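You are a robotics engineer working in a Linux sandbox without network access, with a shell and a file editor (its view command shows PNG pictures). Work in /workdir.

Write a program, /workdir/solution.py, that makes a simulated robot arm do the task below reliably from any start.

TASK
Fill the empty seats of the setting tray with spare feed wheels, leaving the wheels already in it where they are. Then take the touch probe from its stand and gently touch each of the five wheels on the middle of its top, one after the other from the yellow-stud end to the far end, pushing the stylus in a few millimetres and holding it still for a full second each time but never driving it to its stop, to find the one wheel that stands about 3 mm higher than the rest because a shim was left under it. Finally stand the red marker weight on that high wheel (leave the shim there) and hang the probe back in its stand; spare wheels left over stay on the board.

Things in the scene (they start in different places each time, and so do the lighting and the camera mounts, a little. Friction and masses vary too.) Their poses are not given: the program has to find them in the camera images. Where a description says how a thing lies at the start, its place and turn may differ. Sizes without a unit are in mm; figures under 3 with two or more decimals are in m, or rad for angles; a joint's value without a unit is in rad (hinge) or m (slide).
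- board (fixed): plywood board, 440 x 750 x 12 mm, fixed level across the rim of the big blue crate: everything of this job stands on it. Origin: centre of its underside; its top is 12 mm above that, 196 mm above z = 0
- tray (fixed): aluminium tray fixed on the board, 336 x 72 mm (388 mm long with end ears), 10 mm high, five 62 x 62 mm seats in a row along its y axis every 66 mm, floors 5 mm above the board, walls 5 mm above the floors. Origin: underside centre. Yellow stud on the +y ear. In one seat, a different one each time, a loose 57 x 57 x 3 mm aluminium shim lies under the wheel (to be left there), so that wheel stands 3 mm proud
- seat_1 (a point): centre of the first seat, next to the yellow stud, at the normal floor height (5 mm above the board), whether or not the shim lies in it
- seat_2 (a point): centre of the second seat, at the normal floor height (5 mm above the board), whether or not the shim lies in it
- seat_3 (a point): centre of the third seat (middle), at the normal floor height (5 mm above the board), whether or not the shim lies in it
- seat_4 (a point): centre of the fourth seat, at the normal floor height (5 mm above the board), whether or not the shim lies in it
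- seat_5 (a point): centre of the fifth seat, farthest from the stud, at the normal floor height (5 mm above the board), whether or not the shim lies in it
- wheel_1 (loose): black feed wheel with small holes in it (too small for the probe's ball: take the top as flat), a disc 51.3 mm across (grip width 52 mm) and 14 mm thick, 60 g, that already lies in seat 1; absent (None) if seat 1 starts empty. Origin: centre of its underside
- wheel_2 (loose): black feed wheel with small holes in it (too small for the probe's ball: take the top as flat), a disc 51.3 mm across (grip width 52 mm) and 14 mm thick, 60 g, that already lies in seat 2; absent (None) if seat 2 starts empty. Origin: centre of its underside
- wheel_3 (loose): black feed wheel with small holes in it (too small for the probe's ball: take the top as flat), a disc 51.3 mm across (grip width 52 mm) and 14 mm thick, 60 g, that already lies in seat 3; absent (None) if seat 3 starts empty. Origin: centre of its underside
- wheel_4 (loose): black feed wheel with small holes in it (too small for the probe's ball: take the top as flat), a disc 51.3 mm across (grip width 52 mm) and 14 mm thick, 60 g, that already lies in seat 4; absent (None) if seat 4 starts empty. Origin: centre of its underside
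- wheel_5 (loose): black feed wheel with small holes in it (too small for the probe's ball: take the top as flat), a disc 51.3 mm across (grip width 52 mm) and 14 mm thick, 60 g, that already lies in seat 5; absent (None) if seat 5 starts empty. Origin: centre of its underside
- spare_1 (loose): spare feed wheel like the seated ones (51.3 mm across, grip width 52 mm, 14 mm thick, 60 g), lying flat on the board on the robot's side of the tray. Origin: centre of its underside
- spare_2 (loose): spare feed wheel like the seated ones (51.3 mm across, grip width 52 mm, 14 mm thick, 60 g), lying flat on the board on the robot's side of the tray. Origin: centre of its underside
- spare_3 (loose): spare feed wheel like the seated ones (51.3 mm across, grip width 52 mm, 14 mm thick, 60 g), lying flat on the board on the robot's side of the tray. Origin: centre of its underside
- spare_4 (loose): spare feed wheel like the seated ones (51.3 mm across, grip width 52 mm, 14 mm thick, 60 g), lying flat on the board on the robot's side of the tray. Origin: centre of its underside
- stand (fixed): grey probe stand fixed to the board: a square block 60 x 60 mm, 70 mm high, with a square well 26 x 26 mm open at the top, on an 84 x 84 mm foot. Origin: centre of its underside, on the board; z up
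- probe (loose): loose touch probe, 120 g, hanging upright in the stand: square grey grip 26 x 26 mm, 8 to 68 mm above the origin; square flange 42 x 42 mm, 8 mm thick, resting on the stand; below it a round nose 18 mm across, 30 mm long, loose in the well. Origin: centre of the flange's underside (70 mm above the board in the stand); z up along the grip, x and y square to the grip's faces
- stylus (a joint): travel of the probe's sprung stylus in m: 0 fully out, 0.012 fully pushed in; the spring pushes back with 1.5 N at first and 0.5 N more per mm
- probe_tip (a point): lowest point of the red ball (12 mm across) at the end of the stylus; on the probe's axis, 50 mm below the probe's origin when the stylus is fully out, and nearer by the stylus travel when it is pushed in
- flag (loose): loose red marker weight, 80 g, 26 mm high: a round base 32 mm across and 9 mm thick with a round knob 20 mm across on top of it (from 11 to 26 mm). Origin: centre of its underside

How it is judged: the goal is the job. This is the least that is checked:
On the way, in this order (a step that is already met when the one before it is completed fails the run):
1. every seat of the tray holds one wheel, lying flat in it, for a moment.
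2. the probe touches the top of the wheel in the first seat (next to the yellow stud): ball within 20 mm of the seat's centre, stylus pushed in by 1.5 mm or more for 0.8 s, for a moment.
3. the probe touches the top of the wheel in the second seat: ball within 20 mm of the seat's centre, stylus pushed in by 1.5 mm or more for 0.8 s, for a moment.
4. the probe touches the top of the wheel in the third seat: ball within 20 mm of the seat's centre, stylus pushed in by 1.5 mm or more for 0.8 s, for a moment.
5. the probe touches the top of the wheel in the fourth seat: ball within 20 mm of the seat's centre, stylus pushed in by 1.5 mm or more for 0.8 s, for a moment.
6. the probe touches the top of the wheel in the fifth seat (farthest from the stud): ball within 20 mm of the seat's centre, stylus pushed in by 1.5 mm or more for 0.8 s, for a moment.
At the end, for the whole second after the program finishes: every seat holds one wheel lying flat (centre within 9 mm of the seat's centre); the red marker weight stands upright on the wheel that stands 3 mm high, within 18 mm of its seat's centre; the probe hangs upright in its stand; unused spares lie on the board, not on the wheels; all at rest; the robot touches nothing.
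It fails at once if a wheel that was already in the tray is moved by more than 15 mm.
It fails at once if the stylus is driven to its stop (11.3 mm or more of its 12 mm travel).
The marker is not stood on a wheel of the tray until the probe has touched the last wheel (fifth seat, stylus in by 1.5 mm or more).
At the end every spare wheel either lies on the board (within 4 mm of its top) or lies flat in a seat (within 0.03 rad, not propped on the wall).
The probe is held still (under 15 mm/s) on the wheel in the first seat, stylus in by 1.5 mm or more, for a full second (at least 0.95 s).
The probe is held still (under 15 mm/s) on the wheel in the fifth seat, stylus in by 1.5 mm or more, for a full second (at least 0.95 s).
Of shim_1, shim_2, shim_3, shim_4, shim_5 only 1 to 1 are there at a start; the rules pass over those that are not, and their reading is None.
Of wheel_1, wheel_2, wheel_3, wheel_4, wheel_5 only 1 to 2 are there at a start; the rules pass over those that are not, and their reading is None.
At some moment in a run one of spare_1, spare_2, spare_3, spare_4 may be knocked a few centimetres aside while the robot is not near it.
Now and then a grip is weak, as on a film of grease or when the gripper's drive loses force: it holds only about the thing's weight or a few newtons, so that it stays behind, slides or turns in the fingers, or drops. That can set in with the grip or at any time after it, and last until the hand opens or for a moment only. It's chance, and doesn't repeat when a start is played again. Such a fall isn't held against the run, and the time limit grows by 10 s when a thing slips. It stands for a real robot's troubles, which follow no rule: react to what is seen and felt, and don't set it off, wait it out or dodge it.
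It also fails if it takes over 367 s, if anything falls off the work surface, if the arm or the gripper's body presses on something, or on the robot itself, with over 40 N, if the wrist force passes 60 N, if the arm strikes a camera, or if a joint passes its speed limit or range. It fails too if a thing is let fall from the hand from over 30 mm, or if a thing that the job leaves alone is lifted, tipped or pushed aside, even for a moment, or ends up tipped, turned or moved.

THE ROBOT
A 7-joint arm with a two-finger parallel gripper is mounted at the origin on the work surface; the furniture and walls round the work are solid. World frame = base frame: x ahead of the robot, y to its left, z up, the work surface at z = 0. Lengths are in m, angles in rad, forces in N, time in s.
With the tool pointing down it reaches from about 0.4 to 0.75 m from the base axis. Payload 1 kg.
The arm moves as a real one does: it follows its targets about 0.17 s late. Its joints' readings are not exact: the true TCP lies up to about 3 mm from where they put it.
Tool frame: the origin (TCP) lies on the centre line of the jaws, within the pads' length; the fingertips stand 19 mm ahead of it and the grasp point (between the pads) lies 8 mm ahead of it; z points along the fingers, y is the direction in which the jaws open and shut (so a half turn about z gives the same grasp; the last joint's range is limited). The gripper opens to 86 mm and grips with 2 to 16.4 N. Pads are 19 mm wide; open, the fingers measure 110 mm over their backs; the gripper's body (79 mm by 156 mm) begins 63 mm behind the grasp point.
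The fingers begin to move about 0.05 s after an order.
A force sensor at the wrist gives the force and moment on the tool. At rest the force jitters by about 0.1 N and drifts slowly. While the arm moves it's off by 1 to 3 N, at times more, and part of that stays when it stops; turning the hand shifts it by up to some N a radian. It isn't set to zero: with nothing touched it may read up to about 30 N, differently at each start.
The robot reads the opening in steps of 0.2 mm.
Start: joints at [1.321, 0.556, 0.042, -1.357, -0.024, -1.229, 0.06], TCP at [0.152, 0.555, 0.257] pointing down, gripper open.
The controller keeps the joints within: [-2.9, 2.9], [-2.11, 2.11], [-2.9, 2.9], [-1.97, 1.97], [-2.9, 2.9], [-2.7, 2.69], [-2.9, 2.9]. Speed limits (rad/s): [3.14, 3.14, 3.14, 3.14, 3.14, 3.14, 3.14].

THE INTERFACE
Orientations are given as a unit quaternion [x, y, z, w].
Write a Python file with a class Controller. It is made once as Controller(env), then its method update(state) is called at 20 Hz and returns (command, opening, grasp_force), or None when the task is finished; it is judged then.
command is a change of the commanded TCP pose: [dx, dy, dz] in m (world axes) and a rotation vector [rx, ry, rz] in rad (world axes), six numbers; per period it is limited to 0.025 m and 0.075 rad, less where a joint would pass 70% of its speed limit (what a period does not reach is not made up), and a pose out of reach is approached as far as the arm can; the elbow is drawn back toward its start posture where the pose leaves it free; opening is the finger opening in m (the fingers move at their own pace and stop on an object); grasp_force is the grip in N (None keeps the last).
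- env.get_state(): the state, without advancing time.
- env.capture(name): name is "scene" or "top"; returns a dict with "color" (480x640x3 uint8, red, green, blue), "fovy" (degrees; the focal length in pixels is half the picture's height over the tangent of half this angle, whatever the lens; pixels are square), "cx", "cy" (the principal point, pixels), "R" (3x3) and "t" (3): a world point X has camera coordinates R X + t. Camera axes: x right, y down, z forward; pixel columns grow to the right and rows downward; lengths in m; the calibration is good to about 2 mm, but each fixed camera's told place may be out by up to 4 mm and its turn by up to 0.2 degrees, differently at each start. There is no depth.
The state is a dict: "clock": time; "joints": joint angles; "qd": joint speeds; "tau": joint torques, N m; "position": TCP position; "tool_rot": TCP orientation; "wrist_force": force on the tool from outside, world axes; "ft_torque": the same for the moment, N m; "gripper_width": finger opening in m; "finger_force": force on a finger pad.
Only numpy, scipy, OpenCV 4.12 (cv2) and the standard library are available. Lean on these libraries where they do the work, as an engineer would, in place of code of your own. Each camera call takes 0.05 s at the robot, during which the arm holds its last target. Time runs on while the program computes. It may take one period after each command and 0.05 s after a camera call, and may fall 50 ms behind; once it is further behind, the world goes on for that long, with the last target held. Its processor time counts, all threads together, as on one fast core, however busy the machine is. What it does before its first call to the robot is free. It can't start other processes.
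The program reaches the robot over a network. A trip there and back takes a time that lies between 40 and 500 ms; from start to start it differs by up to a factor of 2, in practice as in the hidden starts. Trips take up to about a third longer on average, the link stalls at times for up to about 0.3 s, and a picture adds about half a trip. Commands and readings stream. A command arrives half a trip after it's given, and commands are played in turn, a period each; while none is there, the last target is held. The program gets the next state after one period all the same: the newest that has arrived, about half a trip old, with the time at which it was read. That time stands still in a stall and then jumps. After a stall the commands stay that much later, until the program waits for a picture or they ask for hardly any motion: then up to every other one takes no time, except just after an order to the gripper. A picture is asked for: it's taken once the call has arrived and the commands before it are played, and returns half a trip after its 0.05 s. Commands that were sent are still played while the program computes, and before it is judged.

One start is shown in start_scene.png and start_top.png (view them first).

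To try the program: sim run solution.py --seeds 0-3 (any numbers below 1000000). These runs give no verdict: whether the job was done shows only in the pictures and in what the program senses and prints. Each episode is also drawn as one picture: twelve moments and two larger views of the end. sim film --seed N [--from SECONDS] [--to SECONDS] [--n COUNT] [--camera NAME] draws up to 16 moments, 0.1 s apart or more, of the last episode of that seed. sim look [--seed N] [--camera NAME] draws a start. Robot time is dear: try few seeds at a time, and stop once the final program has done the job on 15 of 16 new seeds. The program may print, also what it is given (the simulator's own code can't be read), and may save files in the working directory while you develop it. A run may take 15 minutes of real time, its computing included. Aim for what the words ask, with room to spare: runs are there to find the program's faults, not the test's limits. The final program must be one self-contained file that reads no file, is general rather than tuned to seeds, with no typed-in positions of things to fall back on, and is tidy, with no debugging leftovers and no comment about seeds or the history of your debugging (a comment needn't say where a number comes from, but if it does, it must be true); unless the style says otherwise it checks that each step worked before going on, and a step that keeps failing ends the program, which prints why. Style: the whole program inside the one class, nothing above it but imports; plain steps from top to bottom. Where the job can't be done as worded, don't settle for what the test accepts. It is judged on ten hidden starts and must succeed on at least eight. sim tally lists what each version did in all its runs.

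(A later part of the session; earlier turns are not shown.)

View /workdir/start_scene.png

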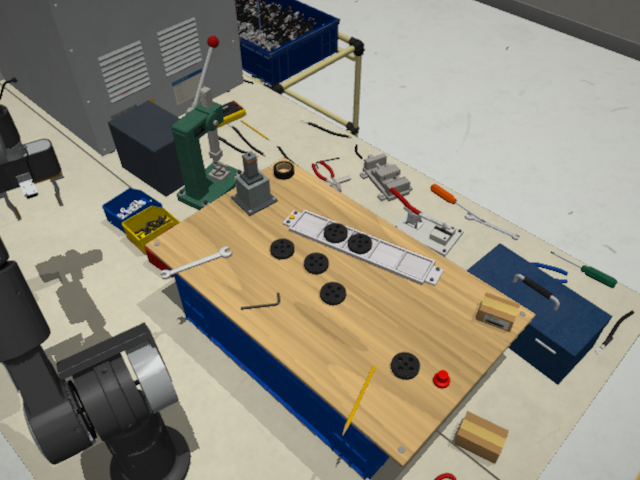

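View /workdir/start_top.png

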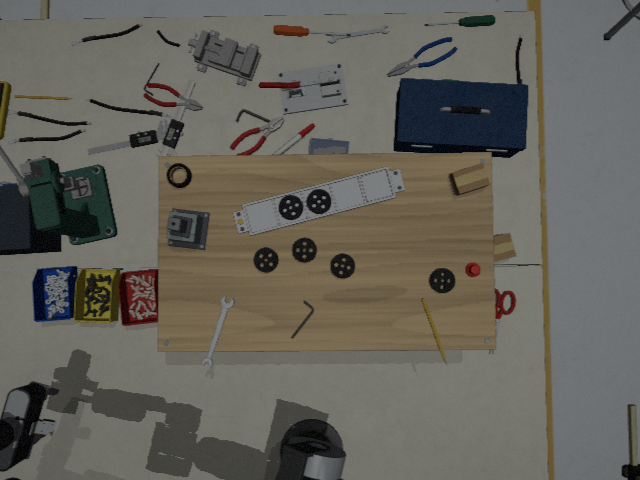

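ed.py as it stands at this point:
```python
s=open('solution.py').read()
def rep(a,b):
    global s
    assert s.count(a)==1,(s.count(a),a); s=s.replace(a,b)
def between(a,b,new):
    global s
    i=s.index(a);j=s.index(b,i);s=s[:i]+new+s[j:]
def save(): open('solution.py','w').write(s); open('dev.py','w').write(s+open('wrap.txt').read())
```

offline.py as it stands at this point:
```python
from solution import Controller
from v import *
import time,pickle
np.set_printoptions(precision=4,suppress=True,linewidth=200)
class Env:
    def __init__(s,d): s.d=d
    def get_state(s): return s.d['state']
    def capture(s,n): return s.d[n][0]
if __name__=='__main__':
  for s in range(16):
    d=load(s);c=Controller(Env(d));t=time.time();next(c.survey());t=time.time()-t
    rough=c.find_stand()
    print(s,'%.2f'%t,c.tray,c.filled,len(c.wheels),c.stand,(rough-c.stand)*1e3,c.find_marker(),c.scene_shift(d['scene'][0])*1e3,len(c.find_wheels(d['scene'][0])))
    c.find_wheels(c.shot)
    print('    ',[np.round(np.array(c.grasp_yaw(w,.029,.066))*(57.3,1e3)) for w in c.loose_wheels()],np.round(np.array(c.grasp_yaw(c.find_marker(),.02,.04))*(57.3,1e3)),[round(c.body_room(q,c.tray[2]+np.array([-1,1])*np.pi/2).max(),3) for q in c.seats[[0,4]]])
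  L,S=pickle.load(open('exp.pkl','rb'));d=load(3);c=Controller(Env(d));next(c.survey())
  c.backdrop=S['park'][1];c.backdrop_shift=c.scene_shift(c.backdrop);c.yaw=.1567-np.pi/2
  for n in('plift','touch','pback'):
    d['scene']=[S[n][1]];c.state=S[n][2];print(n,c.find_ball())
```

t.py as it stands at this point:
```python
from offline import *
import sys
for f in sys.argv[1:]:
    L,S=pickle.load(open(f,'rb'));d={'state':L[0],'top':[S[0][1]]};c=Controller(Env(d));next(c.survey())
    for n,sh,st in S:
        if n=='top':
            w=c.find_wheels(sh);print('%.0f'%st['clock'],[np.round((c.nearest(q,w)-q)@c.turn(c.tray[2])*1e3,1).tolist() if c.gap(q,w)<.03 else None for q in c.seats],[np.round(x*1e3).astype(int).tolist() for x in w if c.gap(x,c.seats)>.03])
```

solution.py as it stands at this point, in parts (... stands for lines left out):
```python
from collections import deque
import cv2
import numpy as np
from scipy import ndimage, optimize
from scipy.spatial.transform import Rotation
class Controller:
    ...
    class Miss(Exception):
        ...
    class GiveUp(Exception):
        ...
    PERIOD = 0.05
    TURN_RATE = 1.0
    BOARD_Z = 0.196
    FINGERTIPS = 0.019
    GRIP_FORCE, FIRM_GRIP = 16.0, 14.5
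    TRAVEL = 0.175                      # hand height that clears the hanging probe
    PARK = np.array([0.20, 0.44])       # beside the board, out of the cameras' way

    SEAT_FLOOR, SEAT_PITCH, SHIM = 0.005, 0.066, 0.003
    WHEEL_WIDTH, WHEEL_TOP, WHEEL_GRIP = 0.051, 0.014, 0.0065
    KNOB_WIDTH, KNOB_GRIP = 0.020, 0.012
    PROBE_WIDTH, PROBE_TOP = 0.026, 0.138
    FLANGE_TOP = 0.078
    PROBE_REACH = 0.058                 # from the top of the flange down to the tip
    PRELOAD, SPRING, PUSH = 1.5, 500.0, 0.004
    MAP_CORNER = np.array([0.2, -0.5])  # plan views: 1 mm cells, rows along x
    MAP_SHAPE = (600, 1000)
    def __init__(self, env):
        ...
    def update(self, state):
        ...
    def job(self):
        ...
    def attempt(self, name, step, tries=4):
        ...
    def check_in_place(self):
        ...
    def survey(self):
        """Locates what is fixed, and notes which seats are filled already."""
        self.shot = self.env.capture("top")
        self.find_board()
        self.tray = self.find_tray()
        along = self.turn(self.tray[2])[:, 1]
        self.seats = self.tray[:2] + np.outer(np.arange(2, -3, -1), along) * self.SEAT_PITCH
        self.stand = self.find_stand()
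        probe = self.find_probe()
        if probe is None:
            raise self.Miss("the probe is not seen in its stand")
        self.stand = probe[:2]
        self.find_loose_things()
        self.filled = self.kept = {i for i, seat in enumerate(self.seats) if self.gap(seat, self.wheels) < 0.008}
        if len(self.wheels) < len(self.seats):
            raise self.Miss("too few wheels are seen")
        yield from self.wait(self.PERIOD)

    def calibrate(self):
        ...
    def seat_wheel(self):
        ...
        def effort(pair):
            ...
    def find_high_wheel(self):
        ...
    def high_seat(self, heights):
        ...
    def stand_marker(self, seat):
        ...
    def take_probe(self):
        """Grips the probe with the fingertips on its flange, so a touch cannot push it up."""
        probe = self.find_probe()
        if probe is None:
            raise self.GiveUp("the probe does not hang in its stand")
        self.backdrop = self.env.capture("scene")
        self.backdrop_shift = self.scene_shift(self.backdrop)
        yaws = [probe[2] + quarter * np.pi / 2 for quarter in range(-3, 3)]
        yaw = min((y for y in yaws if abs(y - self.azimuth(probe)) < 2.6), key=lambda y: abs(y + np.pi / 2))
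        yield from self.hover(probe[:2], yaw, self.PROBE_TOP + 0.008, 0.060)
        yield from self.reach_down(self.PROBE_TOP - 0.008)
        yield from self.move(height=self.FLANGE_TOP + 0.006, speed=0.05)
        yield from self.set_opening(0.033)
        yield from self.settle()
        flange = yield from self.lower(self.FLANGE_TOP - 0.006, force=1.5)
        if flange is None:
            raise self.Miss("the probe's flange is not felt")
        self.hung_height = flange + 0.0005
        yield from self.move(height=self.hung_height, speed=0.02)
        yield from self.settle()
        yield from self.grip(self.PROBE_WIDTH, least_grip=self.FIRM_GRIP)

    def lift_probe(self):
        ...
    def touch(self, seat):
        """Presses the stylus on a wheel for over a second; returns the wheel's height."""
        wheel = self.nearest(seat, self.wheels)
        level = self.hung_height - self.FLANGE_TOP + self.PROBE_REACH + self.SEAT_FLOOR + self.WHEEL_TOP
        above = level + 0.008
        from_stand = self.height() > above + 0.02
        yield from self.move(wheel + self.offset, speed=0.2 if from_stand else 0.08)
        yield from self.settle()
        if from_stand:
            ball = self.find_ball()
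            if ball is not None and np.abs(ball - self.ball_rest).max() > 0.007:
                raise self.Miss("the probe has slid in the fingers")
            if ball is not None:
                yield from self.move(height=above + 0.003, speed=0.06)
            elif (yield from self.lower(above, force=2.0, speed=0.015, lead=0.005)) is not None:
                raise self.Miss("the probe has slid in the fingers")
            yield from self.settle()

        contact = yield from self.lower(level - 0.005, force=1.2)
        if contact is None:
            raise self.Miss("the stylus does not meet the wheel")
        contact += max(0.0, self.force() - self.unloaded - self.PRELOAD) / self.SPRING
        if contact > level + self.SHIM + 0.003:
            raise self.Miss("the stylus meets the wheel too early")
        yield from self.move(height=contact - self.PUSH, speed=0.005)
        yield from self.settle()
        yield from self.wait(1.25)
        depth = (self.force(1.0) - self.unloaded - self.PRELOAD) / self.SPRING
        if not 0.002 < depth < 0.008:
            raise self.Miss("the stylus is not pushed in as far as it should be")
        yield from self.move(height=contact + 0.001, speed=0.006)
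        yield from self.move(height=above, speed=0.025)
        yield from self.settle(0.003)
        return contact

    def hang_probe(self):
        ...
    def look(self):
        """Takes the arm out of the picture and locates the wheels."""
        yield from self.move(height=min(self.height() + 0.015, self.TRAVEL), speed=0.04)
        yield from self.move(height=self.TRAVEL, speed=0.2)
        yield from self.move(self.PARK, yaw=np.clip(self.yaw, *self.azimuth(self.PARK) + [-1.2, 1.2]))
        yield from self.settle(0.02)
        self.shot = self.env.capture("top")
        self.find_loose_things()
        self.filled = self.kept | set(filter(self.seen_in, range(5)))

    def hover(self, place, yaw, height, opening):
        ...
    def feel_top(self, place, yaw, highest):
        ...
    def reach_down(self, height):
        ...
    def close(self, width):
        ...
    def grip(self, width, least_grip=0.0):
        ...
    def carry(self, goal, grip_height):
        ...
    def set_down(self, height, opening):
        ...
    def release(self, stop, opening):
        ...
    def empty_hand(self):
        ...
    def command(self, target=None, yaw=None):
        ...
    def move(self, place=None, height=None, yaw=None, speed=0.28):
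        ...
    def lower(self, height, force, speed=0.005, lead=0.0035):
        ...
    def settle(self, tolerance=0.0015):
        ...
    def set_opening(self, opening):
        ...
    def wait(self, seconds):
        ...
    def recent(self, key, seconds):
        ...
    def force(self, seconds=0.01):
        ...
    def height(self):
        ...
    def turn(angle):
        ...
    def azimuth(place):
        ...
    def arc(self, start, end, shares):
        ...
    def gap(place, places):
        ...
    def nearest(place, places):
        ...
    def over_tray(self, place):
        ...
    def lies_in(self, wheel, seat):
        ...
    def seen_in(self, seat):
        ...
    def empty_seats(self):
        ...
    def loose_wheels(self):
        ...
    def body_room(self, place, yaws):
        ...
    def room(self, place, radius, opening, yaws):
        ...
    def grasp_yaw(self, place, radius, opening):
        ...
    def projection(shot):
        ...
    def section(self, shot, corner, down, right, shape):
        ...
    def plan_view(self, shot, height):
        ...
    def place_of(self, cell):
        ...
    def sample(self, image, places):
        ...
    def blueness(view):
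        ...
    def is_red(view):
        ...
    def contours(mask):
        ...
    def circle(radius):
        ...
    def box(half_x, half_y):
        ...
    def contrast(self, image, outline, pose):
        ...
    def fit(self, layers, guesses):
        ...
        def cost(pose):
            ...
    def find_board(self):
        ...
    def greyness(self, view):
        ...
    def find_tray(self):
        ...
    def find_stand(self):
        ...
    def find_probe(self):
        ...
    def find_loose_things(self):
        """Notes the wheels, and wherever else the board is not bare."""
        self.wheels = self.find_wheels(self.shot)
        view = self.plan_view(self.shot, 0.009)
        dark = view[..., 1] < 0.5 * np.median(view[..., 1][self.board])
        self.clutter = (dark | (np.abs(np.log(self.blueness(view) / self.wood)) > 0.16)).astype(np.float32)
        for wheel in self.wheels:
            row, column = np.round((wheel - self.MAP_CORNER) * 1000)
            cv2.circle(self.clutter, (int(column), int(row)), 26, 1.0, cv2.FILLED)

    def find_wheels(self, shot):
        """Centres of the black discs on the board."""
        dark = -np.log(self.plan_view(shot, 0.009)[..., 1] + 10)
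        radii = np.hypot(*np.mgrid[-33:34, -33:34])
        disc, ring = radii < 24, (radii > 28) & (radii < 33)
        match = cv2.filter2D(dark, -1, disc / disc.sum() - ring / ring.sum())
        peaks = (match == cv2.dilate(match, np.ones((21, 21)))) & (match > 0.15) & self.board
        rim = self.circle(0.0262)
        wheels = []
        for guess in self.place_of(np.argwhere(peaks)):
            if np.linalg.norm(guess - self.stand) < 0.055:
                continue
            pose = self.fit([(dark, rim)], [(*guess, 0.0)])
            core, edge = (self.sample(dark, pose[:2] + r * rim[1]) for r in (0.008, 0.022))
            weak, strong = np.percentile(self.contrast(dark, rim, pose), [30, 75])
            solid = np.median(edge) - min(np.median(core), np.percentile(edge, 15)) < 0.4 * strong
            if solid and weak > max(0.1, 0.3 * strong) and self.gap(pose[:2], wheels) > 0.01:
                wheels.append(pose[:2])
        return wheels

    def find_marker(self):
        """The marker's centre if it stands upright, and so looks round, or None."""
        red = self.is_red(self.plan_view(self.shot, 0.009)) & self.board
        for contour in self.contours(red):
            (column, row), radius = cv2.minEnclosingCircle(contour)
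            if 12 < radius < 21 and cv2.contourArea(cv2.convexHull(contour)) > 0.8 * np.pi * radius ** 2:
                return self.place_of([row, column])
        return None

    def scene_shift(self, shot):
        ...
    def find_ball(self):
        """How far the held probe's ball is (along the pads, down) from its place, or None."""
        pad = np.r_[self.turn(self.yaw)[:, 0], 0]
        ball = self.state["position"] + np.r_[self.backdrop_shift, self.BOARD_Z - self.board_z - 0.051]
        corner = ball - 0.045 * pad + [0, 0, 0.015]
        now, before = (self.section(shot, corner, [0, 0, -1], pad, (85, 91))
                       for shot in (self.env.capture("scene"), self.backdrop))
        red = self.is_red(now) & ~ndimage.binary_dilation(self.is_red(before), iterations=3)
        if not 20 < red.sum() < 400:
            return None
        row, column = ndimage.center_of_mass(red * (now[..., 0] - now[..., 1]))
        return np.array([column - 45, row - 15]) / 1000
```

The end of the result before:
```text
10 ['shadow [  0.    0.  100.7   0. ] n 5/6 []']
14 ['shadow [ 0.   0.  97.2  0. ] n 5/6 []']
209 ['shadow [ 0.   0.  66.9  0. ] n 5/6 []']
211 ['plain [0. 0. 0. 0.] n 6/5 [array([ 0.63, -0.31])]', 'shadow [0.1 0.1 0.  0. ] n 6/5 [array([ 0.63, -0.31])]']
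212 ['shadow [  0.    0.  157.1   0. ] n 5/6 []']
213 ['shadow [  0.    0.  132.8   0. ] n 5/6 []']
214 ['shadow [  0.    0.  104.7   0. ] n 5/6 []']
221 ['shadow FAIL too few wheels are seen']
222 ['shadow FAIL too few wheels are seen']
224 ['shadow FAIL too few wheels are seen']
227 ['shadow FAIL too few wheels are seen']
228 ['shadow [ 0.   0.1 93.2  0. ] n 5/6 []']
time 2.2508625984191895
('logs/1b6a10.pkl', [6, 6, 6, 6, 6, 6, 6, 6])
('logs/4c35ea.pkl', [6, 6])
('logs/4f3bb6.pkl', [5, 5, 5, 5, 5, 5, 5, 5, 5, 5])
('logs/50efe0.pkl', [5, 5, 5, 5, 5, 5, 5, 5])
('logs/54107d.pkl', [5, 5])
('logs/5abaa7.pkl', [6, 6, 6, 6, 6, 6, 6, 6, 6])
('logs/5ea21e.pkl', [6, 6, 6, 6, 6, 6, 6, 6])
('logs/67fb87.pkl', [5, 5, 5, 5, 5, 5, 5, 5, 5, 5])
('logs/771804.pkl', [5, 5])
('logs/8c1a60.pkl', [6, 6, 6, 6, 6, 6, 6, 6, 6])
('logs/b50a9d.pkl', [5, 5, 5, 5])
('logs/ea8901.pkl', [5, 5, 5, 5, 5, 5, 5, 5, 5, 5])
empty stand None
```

```bash
cd /workdir; python3 - <<'E'
from ed import *
rep('''            weak, strong = np.percentile(self.contrast(dark, rim, pose), [30, 75])
            solid = np.median(edge) - min(np.median(core), np.percentile(edge, 15)) < 0.4 * strong
            if solid and weak > max(0.1, 0.3 * strong) and self.gap(pose[:2], wheels) > 0.01:
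''','''            weak, strong = np.percentile(self.contrast(dark, rim, pose), [20, 75])
            solid = np.median(edge - core) < 0.4 * strong
            if solid and weak > max(0.12, 0.25 * strong) and self.gap(pose[:2], wheels) > 0.01:
''')
save()
E
OMP_NUM_THREADS=1 python3 stress.py
```

```text
212 ['plain [  0.    0.  130.8   0. ] n 5/6 []', 'glare [  0.    0.  130.7   0. ] n 5/6 []', 'shadow [  0.    0.  130.8   0. ] n 5/6 []']
time 2.006882905960083
('logs/1b6a10.pkl', [6, 6, 6, 6, 6, 6, 6, 6])
('logs/4c35ea.pkl', [6, 6])
('logs/4f3bb6.pkl', [5, 5, 5, 5, 5, 5, 5, 5, 5, 5])
('logs/50efe0.pkl', [5, 5, 5, 5, 5, 5, 5, 5])
('logs/54107d.pkl', [5, 5])
('logs/5abaa7.pkl', [6, 6, 6, 6, 6, 6, 6, 6, 6])
('logs/5ea21e.pkl', [6, 6, 6, 6, 6, 6, 6, 6])
('logs/67fb87.pkl', [5, 5, 5, 5, 5, 5, 5, 5, 5, 5])
('logs/771804.pkl', [5, 5])
('logs/8c1a60.pkl', [6, 6, 6, 6, 6, 6, 6, 6, 6])
('logs/b50a9d.pkl', [5, 5, 5, 5])
('logs/ea8901.pkl', [5, 5, 5, 5, 5, 5, 5, 5, 5, 5])
empty stand None
```

```bash
cd /workdir; python3 - <<'E'
from ed import *
rep('''            core, edge = (self.sample(dark, pose[:2] + r * rim[1]) for r in (0.008, 0.022))
            weak, strong = np.percentile(self.contrast(dark, rim, pose), [20, 75])
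            solid = np.median(edge - core) < 0.4 * strong
            if solid and weak > max(0.12, 0.25 * strong) and self.gap(pose[:2], wheels) > 0.01:
''','''            core, edge, *around = (self.sample(dark, pose[:2] + r * rim[1])
                                   for r in (0.008, 0.022, 0.029, 0.032, 0.035))
            weak, strong = np.percentile(edge - np.min(around, axis=0), [20, 75])
            solid = np.median(edge - core) < 0.4 * strong
            if solid and weak > max(0.15, 0.3 * strong) and self.gap(pose[:2], wheels) > 0.01:
''')
save()
s=open('solution.py').read().replace("            if solid and weak","            self.dbg=getattr(self,'dbg',[])+[(pose[:2],weak,weak/strong,np.median(edge-core)/strong)]\n            if solid and weak")
open('dbgsol.py','w').write(s)
E
OMP_NUM_THREADS=1 python3 stress.py; cat > f.py <<'E'
from offline import *
import dbgsol,prev
T=[];F=[]
for s in [*range(16),*range(200,240)]:
    d=load(s);r=prev.Controller(Env(d));next(r.survey());c=dbgsol.Controller(Env(d));next(c.survey())
    for p,*f in c.dbg: (T if c.gap(p,r.wheels)<.01 else F).append([s,*p,*f])
T=np.array(T);F=np.array(F);print('true: weak min',np.sort(T[:,3])[:3],'ratio min',np.sort(T[:,4])[:3],'core max',T[:,5].max())
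G=F[F[:,5]<.5];print(G[np.argsort(-G[:,3])[:6]]);print('ring core min',F[F[:,3]>.15][:,5].min())
E
python3 f.py
```

```text
2 ['plain [0. 0. 0. 0.] n 6/5 [array([ 0.5 , -0.44])]', 'glare [0.3 0.1 0.2 0. ] n 6/5 [array([ 0.5 , -0.44])]', 'shadow [0.  0.1 0.3 0. ] n 6/5 [array([ 0.5 , -0.44])]']
211 ['plain [0. 0. 0. 0.] n 6/5 [array([ 0.63, -0.31])]', 'glare [0.1 0.  0.1 0.4] n 6/5 [array([ 0.63, -0.31])]', 'shadow [0.1 0.1 0.  0. ] n 6/5 [array([ 0.63, -0.31])]']
time 2.0269112586975098
('logs/1b6a10.pkl', [6, 6, 6, 6, 6, 6, 6, 6])
('logs/4c35ea.pkl', [6, 6])
('logs/4f3bb6.pkl', [5, 5, 5, 5, 5, 5, 5, 5, 5, 5])
('logs/50efe0.pkl', [6, 6, 6, 6, 6, 6, 6, 6])
('logs/54107d.pkl', [5, 5])
('logs/5abaa7.pkl', [6, 6, 6, 6, 6, 6, 6, 6, 6])
('logs/5ea21e.pkl', [6, 6, 6, 6, 6, 6, 6, 6])
('logs/67fb87.pkl', [5, 5, 5, 5, 5, 5, 5, 5, 5, 5])
('logs/771804.pkl', [5, 5])
('logs/8c1a60.pkl', [6, 6, 6, 6, 6, 6, 6, 6, 6])
('logs/b50a9d.pkl', [6, 6, 6, 6])
('logs/ea8901.pkl', [5, 5, 5, 5, 5, 5, 5, 5, 5, 5])
empty stand None
true: weak min [0.5366 0.5495 0.7157] ratio min [0.7954 0.807  0.812 ] core max 0.10296893581519613
[[  2.       0.5009  -0.4358   0.3165   0.6023   0.2631]
 [211.       0.6272  -0.309    0.2567   0.7951  -0.0187]
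 [221.       0.4311   0.3571   0.1573   0.1896   0.1631]
 [ 11.       0.6172  -0.3878   0.1313   0.3136   0.0016]
 [222.       0.4182   0.4049   0.1086   0.1559  -0.6289]
 [228.       0.686    0.308    0.1004   0.4742   0.0588]]
ring core min -0.0187477409858181
```

```bash
cd /workdir; python3 - <<'E'
from ed import *
between("        rim = self.circle(0.0262)\n","    def find_marker(",'''        rim = self.circle(0.0262)
        found = []
        for guess in self.place_of(np.argwhere(peaks)):
            if np.linalg.norm(guess - self.stand) < 0.055:
                continue
            centre = self.fit([(dark, rim)], [(*guess, 0.0)])[:2]
            core, edge, *around = (self.sample(dark, centre + radius * rim[1])
                                   for radius in (0.008, 0.022, 0.029, 0.032, 0.035))
            weak, strong = np.percentile(edge - np.min(around, axis=0), [20, 75])
            solid = np.median(edge - core) < 0.25 * strong
            if solid and weak > max(0.33, 0.3 * strong) and self.gap(centre, [c for _, c in found]) > 0.01:
                found.append((weak, centre))
        return [centre for _, centre in sorted(found, key=lambda item: -item[0])]

''')
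rep('"""Centres of the black discs on the board."""','"""Centres of the black discs on the board, the clearest first."""')
rep("        self.wheels = self.find_wheels(self.shot)\n","        self.wheels = self.find_wheels(self.shot)[:len(self.kept) + self.SPARES]\n")
rep('''        self.find_loose_things()
        self.filled = self.kept = {i for i, seat in enumerate(self.seats) if self.gap(seat, self.wheels) < 0.008}
''','''        wheels = self.find_wheels(self.shot)
        self.filled = self.kept = {i for i, seat in enumerate(self.seats) if self.gap(seat, wheels) < 0.008}
        self.find_loose_things()
''')
rep("    SEAT_FLOOR, SEAT_PITCH","    SPARES = 4\n    SEAT_FLOOR, SEAT_PITCH")
rep('''        if len(self.wheels) < len(self.seats):
            raise self.Miss("too few wheels are seen")''','''        if not self.kept or len(self.wheels) < len(self.seats):
            raise self.Miss("too few wheels are seen")''')
save()
E
OMP_NUM_THREADS=1 python3 stress.py && sim run solution.py --seeds 300-307
```

```text
time 2.23238468170166
('logs/1b6a10.pkl', [6, 6, 6, 6, 6, 6, 6, 6])
('logs/4c35ea.pkl', [6, 6])
('logs/4f3bb6.pkl', [5, 5, 5, 5, 5, 5, 5, 5, 5, 5])
('logs/50efe0.pkl', [5, 5, 5, 5, 5, 5, 5, 5])
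('logs/54107d.pkl', [5, 5])
('logs/5abaa7.pkl', [6, 6, 6, 6, 6, 6, 6, 6, 6])
('logs/5ea21e.pkl', [6, 6, 6, 6, 6, 6, 6, 6])
('logs/67fb87.pkl', [5, 5, 5, 5, 5, 5, 5, 5, 5, 5])
('logs/771804.pkl', [5, 5])
('logs/8c1a60.pkl', [6, 6, 6, 6, 6, 6, 6, 6, 6])
('logs/b50a9d.pkl', [5, 5, 5, 5])
('logs/ea8901.pkl', [5, 5, 5, 5, 5, 5, 5, 5, 5, 5])
empty stand None
seed 300: ran (222.93 s, 2.75 s of it while the program computed)
  peaks (forces smoothed over 0.04 s; joint_speed as a share of its limit): {'wrist_N': 10.39, 'joint_speed': 0.4}
  printed:
    wheel heights, mm: [ 3.1 -0.   0.  -0.1  0. ]
    done: the marker stands on the wheel in seat 1
seed 301: ran (185.72 s, 2.8 s of it while the program computed)
  peaks (forces smoothed over 0.04 s; joint_speed as a share of its limit): {'wrist_N': 11.65, 'joint_speed': 0.4}
  printed:
    wheel heights, mm: [ 2.8 -0.4  0.   0.  -0.3]
    172 s: the grip feels weak
    done: the marker stands on the wheel in seat 1
seed 302: ran (204.28 s, 2.16 s of it while the program computed)
  peaks (forces smoothed over 0.04 s; joint_speed as a share of its limit): {'wrist_N': 14.26, 'joint_speed': 0.41}
  printed:
    wheel heights, mm: [-0.   0.  -0.   0.2  3. ]
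    done: the marker stands on the wheel in seat 5
seed 303: ran (237.03 s, 2.23 s of it while the program computed)
  peaks (forces smoothed over 0.04 s; joint_speed as a share of its limit): {'wrist_N': 11.93, 'joint_speed': 0.41}
  printed:
    42 s: the grip feels weak
    43 s: the grip feels weak
    wheel heights, mm: [-0.1  0.   2.9  0.  -0. ]
    done: the marker stands on the wheel in seat 3
seed 304: ran (210.27 s, 2.08 s of it while the program computed)
  peaks (forces smoothed over 0.04 s; joint_speed as a share of its limit): {'wrist_N': 14.81, 'joint_speed': 0.41}
  printed:
    wheel heights, mm: [-0.   3.  -0.1  0.   0. ]
    done: the marker stands on the wheel in seat 2
seed 305: ran (225.5 s, 2.59 s of it while the program computed)
  peaks (forces smoothed over 0.04 s; joint_speed as a share of its limit): {'wrist_N': 9.68, 'joint_speed': 0.4}
  printed:
    wheel heights, mm: [ 0.   0.  -0.   3.6 -0.1]
    done: the marker stands on the wheel in seat 4
seed 306: ran (223.21 s, 2.3 s of it while the program computed)
  peaks (forces smoothed over 0.04 s; joint_speed as a share of its limit): {'wrist_N': 11.74, 'joint_speed': 0.41}
  printed:
    wheel heights, mm: [-0.  -0.1  3.9  0.   0. ]
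    done: the marker stands on the wheel in seat 3
seed 307: ran (223.47 s, 3.08 s of it while the program computed)
  peaks (forces smoothed over 0.04 s; joint_speed as a share of its limit): {'wrist_N': 12.17, 'joint_speed': 0.41}
  printed:
    131 s, find the high wheel: the probe has slid in the fingers
    160 s, find the high wheel: the probe has slid in the fingers
    188 s, find the high wheel: the probe has slid in the fingers
    218 s, find the high wheel: the probe has slid in the fingers
    stopped: 'find the high wheel' failed 4 times
seed 300 drawn, picture: /workdir/pics/film_93_300.png
seed 301 drawn, picture: /workdir/pics/film_93_301.png
seed 302 drawn, picture: /workdir/pics/film_93_302.png
seed 303 drawn, picture: /workdir/pics/film_93_303.png
seed 304 drawn, picture: /workdir/pics/film_93_304.png
seed 305 drawn, picture: /workdir/pics/film_93_305.png
seed 306 drawn, picture: /workdir/pics/film_93_306.png
seed 307 drawn, picture: /workdir/pics/film_93_307.png
8 run
```

```bash
cd /workdir; sim run dev.py --seeds 306-307
```

View /workdir/pics/film_93_306.png

```text
seed 306: ran (222.79 s, 2.14 s of it while the program computed)
  peaks (forces smoothed over 0.04 s; joint_speed as a share of its limit): {'wrist_N': 11.7, 'joint_speed': 0.41}
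  printed:
    logs/b7598b.pkl
      dbg 0.0 probe [559.5, 255.5, 94.5]
      dbg 33.0 offset [-2.6, -1.6] dz -0.5
      dbg 43.6 weak True ['seat_wheel', 'seat_wheel', 'carry'] 5.42 0.050711
      dbg 43.6 weak False ['seat_wheel', 'seat_wheel', 'carry'] 16.0 0.050082999999999996
      dbg 50.4 release 15.1
      dbg 58.0 seated [[0.6, 0.8]] n 6.0
      dbg 76.3 release None
      dbg 81.7 seated [[0.6, 0.1]] n 6.0
    92 s: the grip feels weak
      dbg 102.3 release None
      dbg 108.2 seated [[0.4, 0.0]] n 6.0
      dbg 108.2 probe [559.7, 255.5, 91.3]
      dbg 108.2 probe [559.7, 255.5, 91.3]
      dbg 124.7 hung 78.4
      dbg 126.6 ball [-0.7, 1.4]
      dbg 129.6 ball [-0.6, 0.5]
      dbg 175.1 ball [0.2, -0.3]
      dbg 178.9 ball [-2.5, 3.1]
      dbg 188.6 release None
      dbg 192.9 probe [559.4, 255.6, 84.7]
    wheel heights, mm: [ 0.4  0.   3.4 -0.  -0. ]
      dbg 215.3 release None
      dbg 220.4 marker [3.4, 0.7]
      dbg 220.4 probe [559.2, 255.7, 76.7]
    done: the marker stands on the wheel in seat 3
seed 307: ran (226.2 s, 3.28 s of it while the program computed)
  peaks (forces smoothed over 0.04 s; joint_speed as a share of its limit): {'wrist_N': 12.18, 'joint_speed': 0.41}
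  printed:
    logs/861b9e.pkl
      dbg 0.0 probe [534.9, 260.3, -373.6]
      dbg 32.5 offset [-4.9, -5.7] dz -0.5
      dbg 52.2 release None
      dbg 56.9 seated [[-0.1, 0.8]] n 6.0
      dbg 74.0 release 14.3
      dbg 82.3 seated [[-0.0, 1.2]] n 6.0
    92 s: the grip feels weak
      dbg 101.2 release None
      dbg 106.3 seated [[-0.4, 0.0]] n 6.0
      dbg 106.3 probe [535.2, 260.3, -365.1]
      dbg 106.3 probe [535.2, 260.3, -365.1]
      dbg 121.1 hung 78.4
      dbg 123.0 ball None
      dbg 123.7 ball None
      dbg 132.0 release None
    133 s, find the high wheel: the probe has slid in the fingers
      dbg 136.5 probe [533.2, 260.5, -371.0]
      dbg 150.7 hung 78.4
      dbg 152.6 ball None
      dbg 153.5 ball None
      dbg 162.7 release None
    164 s, find the high wheel: the probe has slid in the fingers
      dbg 167.1 probe [533.5, 261.1, -376.1]
      dbg 180.0 hung 78.4
      dbg 181.9 ball None
      dbg 182.6 ball None
      dbg 190.8 release None
    192 s, find the high wheel: the probe has slid in the fingers
      dbg 195.3 probe [533.5, 260.9, -364.4]
      dbg 208.3 hung 78.4
      dbg 210.3 ball None
      dbg 211.2 ball None
      dbg 219.4 release None
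    220 s, find the high wheel: the probe has slid in the fingers
    stopped: 'find the high wheel' failed 4 times
seed 306 drawn, picture: /workdir/pics/film_95_306.png
seed 307 drawn, picture: /workdir/pics/film_95_307.png
2 run
```

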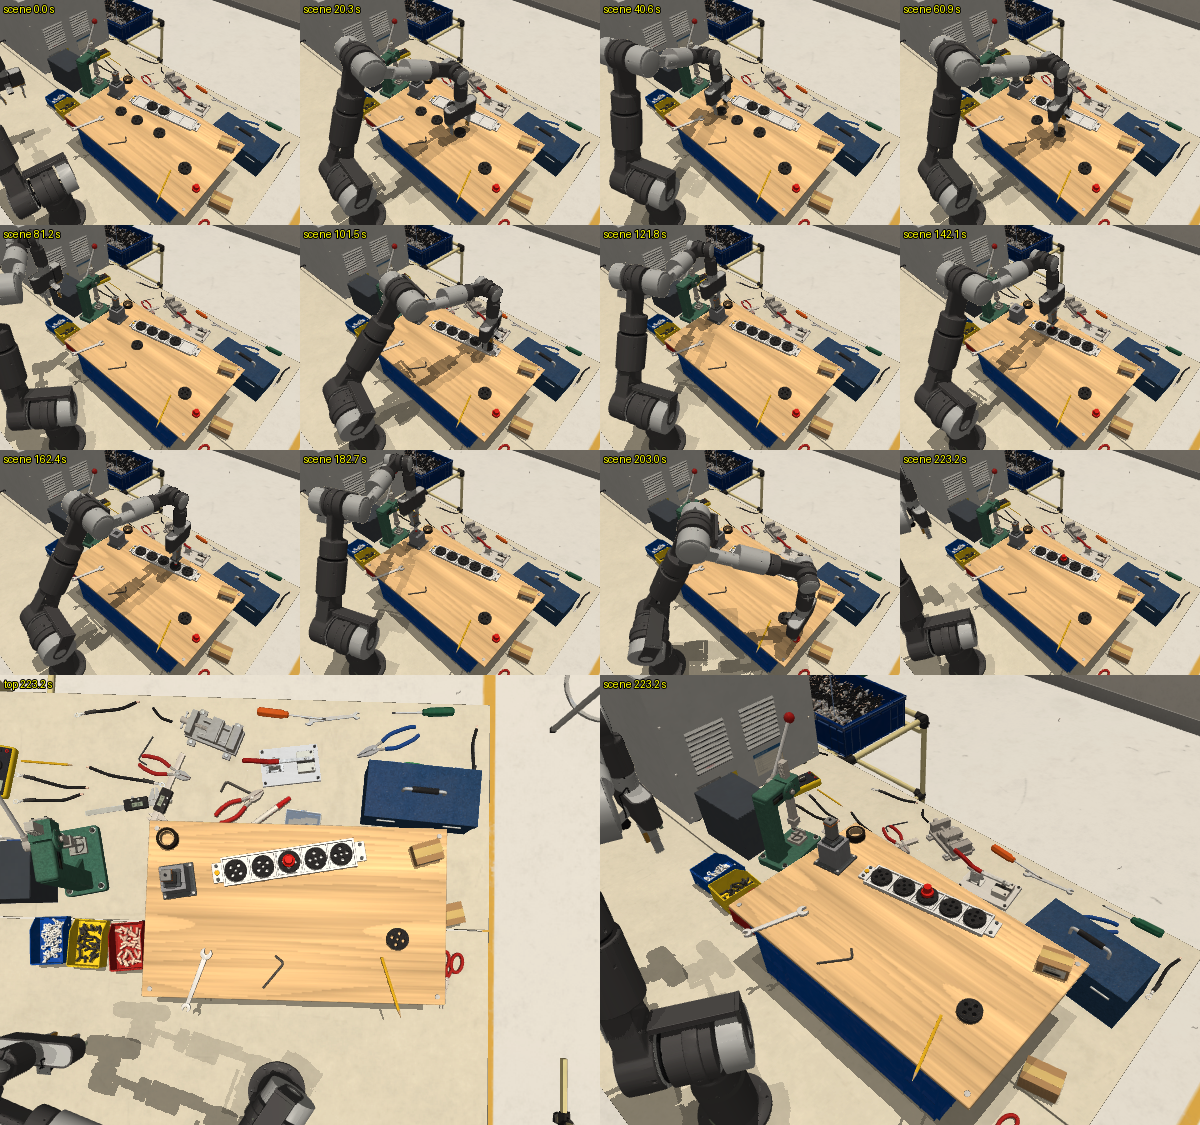

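```bash
cd /workdir; python3 t.py logs/b7598b.pkl | cut -c1-100 | tail -3; python3 - <<'E'
from offline import *
from scipy.spatial.transform import Rotation as R
L,S=pickle.load(open('logs/b7598b.pkl','rb'))
k=0
for i in range(1,len(L)):
    if L[i-1]['tag']=='lower' and L[i]['tag']=='touch':
        k+=1
        if k in(2,3): print([('%.2f'%l['clock'],round(l['position'][2]*1e3,1),round(l['wrist_force'][2],1)) for l in L[i-7:i+4]])
ims=[]
for f in ('861b9e','b7598b'):
  L,S=pickle.load(open(f'logs/{f}.pkl','rb'));sc=[x for x in S if x[0]=='scene']
  d={'state':L[0],'top':[S[0][1]]};c=Controller(Env(d));next(c.survey());c.offset=np.array([-.004,-.004]);c.backdrop=sc[0][1];c.backdrop_shift=c.scene_shift(c.backdrop)
  n,sh,st=sc[1];d['scene']=[sh];c.state=st;c.yaw=R.from_quat(st['tool_rot']).as_euler('xyz')[2]
  A=[];c.is_red=lambda v:(A.append((v,Controller.is_red(v))),A[-1][1])[1];print(c.find_ball(),[a[1].sum() for a in A],np.degrees(c.yaw),c.backdrop_shift)
  u=proj(sh,st['position']-[0,0,.05]).astype(int)
  row=[cv2.resize(sh['color'][u[1]-40:u[1]+40,u[0]-40:u[0]+40,::-1],(400,400),interpolation=cv2.INTER_CUBIC)]
  for v,m in A: row+=[cv2.resize(v[...,::-1].astype('u1'),(400,400))]
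  row+=[cv2.resize(np.repeat(A[0][1][...,None],3,2).astype('u1')*255,(400,400))]
  ims.append(np.hstack(row))
cv2.imwrite('m.png',np.vstack(ims))
E
```

View /workdir/m.png

```text
108 [[0.6, 0.6], [-0.2, -0.7], [2.0, -0.9], [0.5, 0.2], [0.4, 0.0]] [[431, -290]]
193 [[-1.4, 1.6], [-1.9, -0.4], [0.1, -0.3], [-1.6, -0.2], [-1.9, 0.2]] [[431, -291]]
220 [[-1.4, 1.5], [-2.0, -0.5], [0.0, -0.2], [-1.6, -0.2], [-1.8, 0.2]] [[431, -290]]
[('143.40', np.float64(292.0), np.float64(9.2)), ('143.45', np.float64(291.9), np.float64(9.2)), ('143.50', np.float64(291.7), np.float64(9.3)), ('143.55', np.float64(291.5), np.float64(9.3)), ('143.60', np.float64(291.3), np.float64(10.2)), ('143.66', np.float64(291.2), np.float64(10.5)), ('143.71', np.float64(291.2), np.float64(10.9)), ('143.75', np.float64(291.1), np.float64(11.2)), ('143.80', np.float64(290.9), np.float64(11.1)), ('143.85', np.float64(290.6), np.float64(11.4)), ('143.91', np.float64(290.2), np.float64(11.7))]
[('151.28', np.float64(295.4), np.float64(10.0)), ('151.36', np.float64(295.1), np.float64(9.7)), ('151.40', np.float64(294.9), np.float64(9.8)), ('151.45', np.float64(294.8), np.float64(9.7)), ('151.50', np.float64(294.6), np.float64(9.8)), ('151.56', np.float64(294.3), np.float64(9.9)), ('151.61', np.float64(294.1), np.float64(11.2)), ('151.66', np.float64(294.0), np.float64(11.8)), ('151.71', np.float64(293.7), np.float64(11.6)), ('151.76', np.float64(293.3), np.float64(11.7)), ('151.80', np.float64(293.1), np.float64(11.7))]
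None [np.int64(471), np.int64(66)] -110.94130270217839 [0.0003 0.0064]
[-0.0003  0.0046] [np.int64(183), np.int64(0)] -84.78849734947092 [0.0016 0.0024]
```

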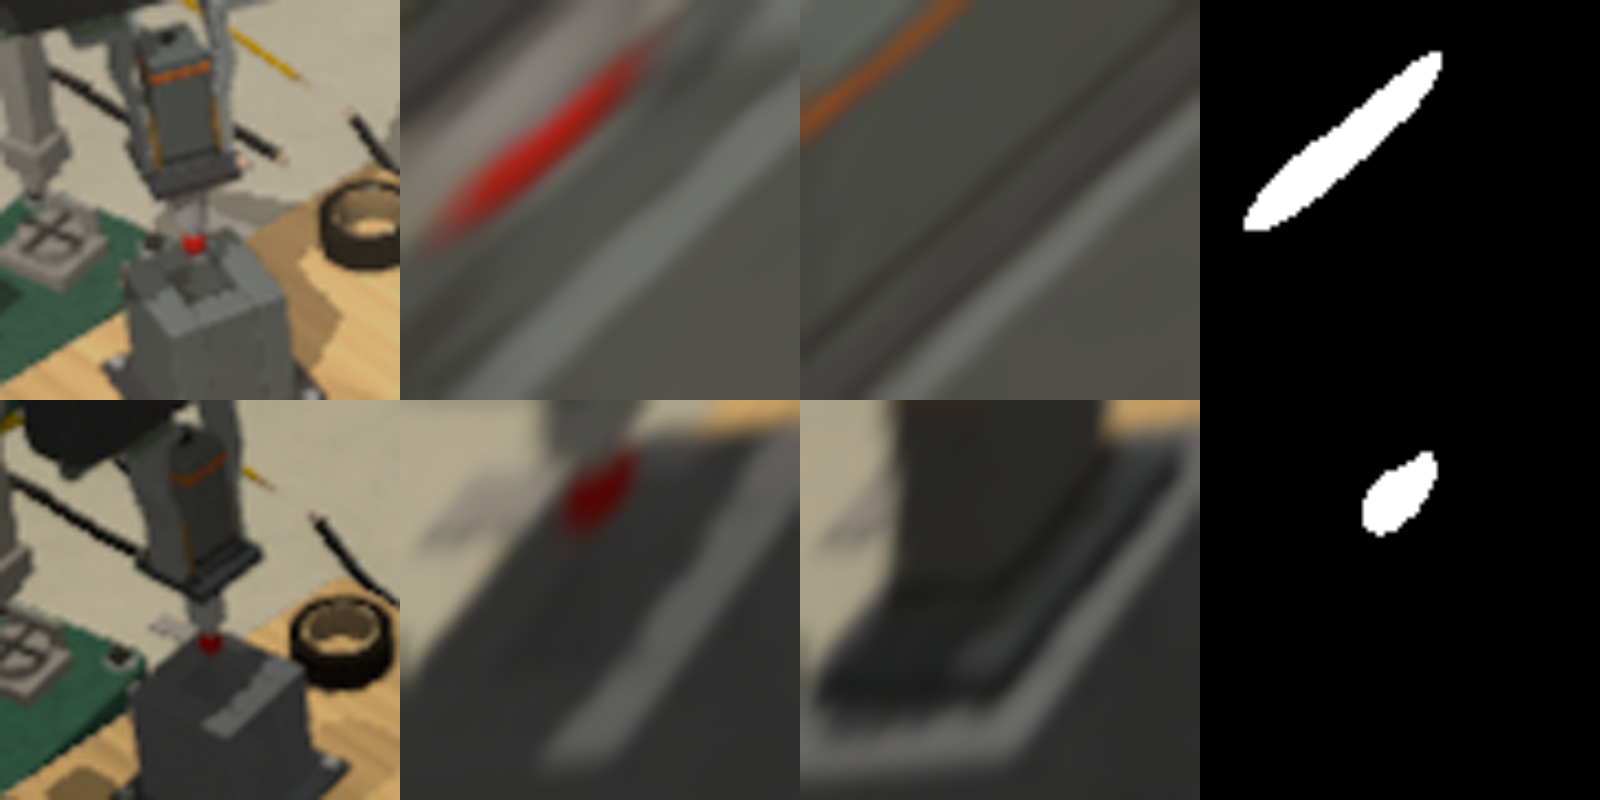

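```bash
cd /workdir; python3 - <<'E'
from ed import *
rep('''        yaws = [probe[2] + quarter * np.pi / 2 for quarter in range(-3, 3)]
        yaw = min((y for y in yaws if abs(y - self.azimuth(probe)) < 2.6), key=lambda y: abs(y + np.pi / 2))
''','''        # Jaws along the scene camera's line of sight let it see the probe slide or swing.
        camera = -self.backdrop["R"].T @ self.backdrop["t"]
        best_yaw = self.azimuth((self.stand + self.tray[:2]) / 2 - camera[:2]) - np.pi / 2
        yaw = best_yaw + (probe[2] - best_yaw + np.pi / 4) % (np.pi / 2) - np.pi / 4
''')
rep("20 < red.sum() < 400","20 < red.sum() < 600")
rep('''        contact += max(0.0, self.force() - self.unloaded - self.PRELOAD) / self.SPRING
''','''        pushed_in = (self.force() - self.unloaded - self.PRELOAD) / self.SPRING
        last_free = self.history[-3]["position"][2] - self.board_z
        contact = max(contact, min(contact + pushed_in, last_free))
''')
save()
E
sim run dev.py --seeds 307; sim run dev.py --seeds 100
```

```text
seed 307: ran (212.92 s, 2.17 s of it while the program computed)
  peaks (forces smoothed over 0.04 s; joint_speed as a share of its limit): {'wrist_N': 11.12, 'joint_speed': 0.41}
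  printed:
    logs/861b9e.pkl
      dbg 0.0 probe [534.9, 260.3, -373.6]
      dbg 32.1 offset [-4.8, -5.7] dz -0.5
    42 s: the grip feels weak
      dbg 54.0 release None
      dbg 58.7 seated [[-0.1, 0.8]] n 6.0
      dbg 75.9 release 14.3
      dbg 84.1 seated [[-0.1, 0.2]] n 6.0
      dbg 101.2 release None
      dbg 106.3 seated [[-0.5, 0.0]] n 6.0
      dbg 106.3 probe [535.0, 260.1, -380.8]
      dbg 106.3 probe [535.0, 260.1, -380.8]
      dbg 119.6 hung 78.3
      dbg 121.5 ball [-1.7, 6.6]
      dbg 124.5 ball [-0.6, 9.2]
      dbg 169.6 ball [2.6, 11.0]
      dbg 173.4 ball [-2.2, 7.3]
      dbg 182.4 release None
      dbg 186.5 probe [534.6, 260.2, -380.5]
    wheel heights, mm: [ 0.  -0.  -0.1  3.1  0.1]
      dbg 205.1 release None
      dbg 210.4 marker [1.9, -1.1]
      dbg 210.4 probe [534.5, 260.1, -386.8]
    done: the marker stands on the wheel in seat 4
seed 307 drawn, picture: /workdir/pics/film_96_307.png
1 run
seed 100: ran (236.76 s, 2.83 s of it while the program computed)
  peaks (forces smoothed over 0.04 s; joint_speed as a share of its limit): {'wrist_N': 10.21, 'joint_speed': 0.37}
  printed:
    logs/4c35ea.pkl
      dbg 0.0 probe [542.2, 264.6, 164.0]
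    31 s, calibrate: the centred spare may have been knocked
      dbg 62.7 offset [0.1, 5.6] dz -0.5
      dbg 81.1 release None
      dbg 86.0 seated [[-0.3, -0.2]] n 6.0
      dbg 102.5 release None
      dbg 107.8 seated [[0.2, -0.2]] n 6.0
      dbg 125.1 release 14.3
      dbg 133.1 seated [[0.8, 0.1]] n 6.0
      dbg 133.1 probe [542.5, 264.5, 164.4]
      dbg 133.1 probe [542.5, 264.5, 164.4]
      dbg 146.2 hung 78.4
      dbg 148.1 ball [0.1, -1.4]
      dbg 150.9 ball [0.6, -1.3]
      dbg 195.0 ball [0.5, -0.1]
      dbg 199.3 ball [-0.5, -0.6]
      dbg 207.2 release None
      dbg 211.1 probe [541.9, 264.8, 160.8]
    wheel heights, mm: [-0.   0.  -0.1  0.   2.8]
      dbg 228.9 release None
      dbg 234.4 marker [3.2, -2.6]
      dbg 234.4 probe [541.8, 264.8, 158.3]
    done: the marker stands on the wheel in seat 5
seed 100 drawn, picture: /workdir/pics/film_97_100.png
1 run
```

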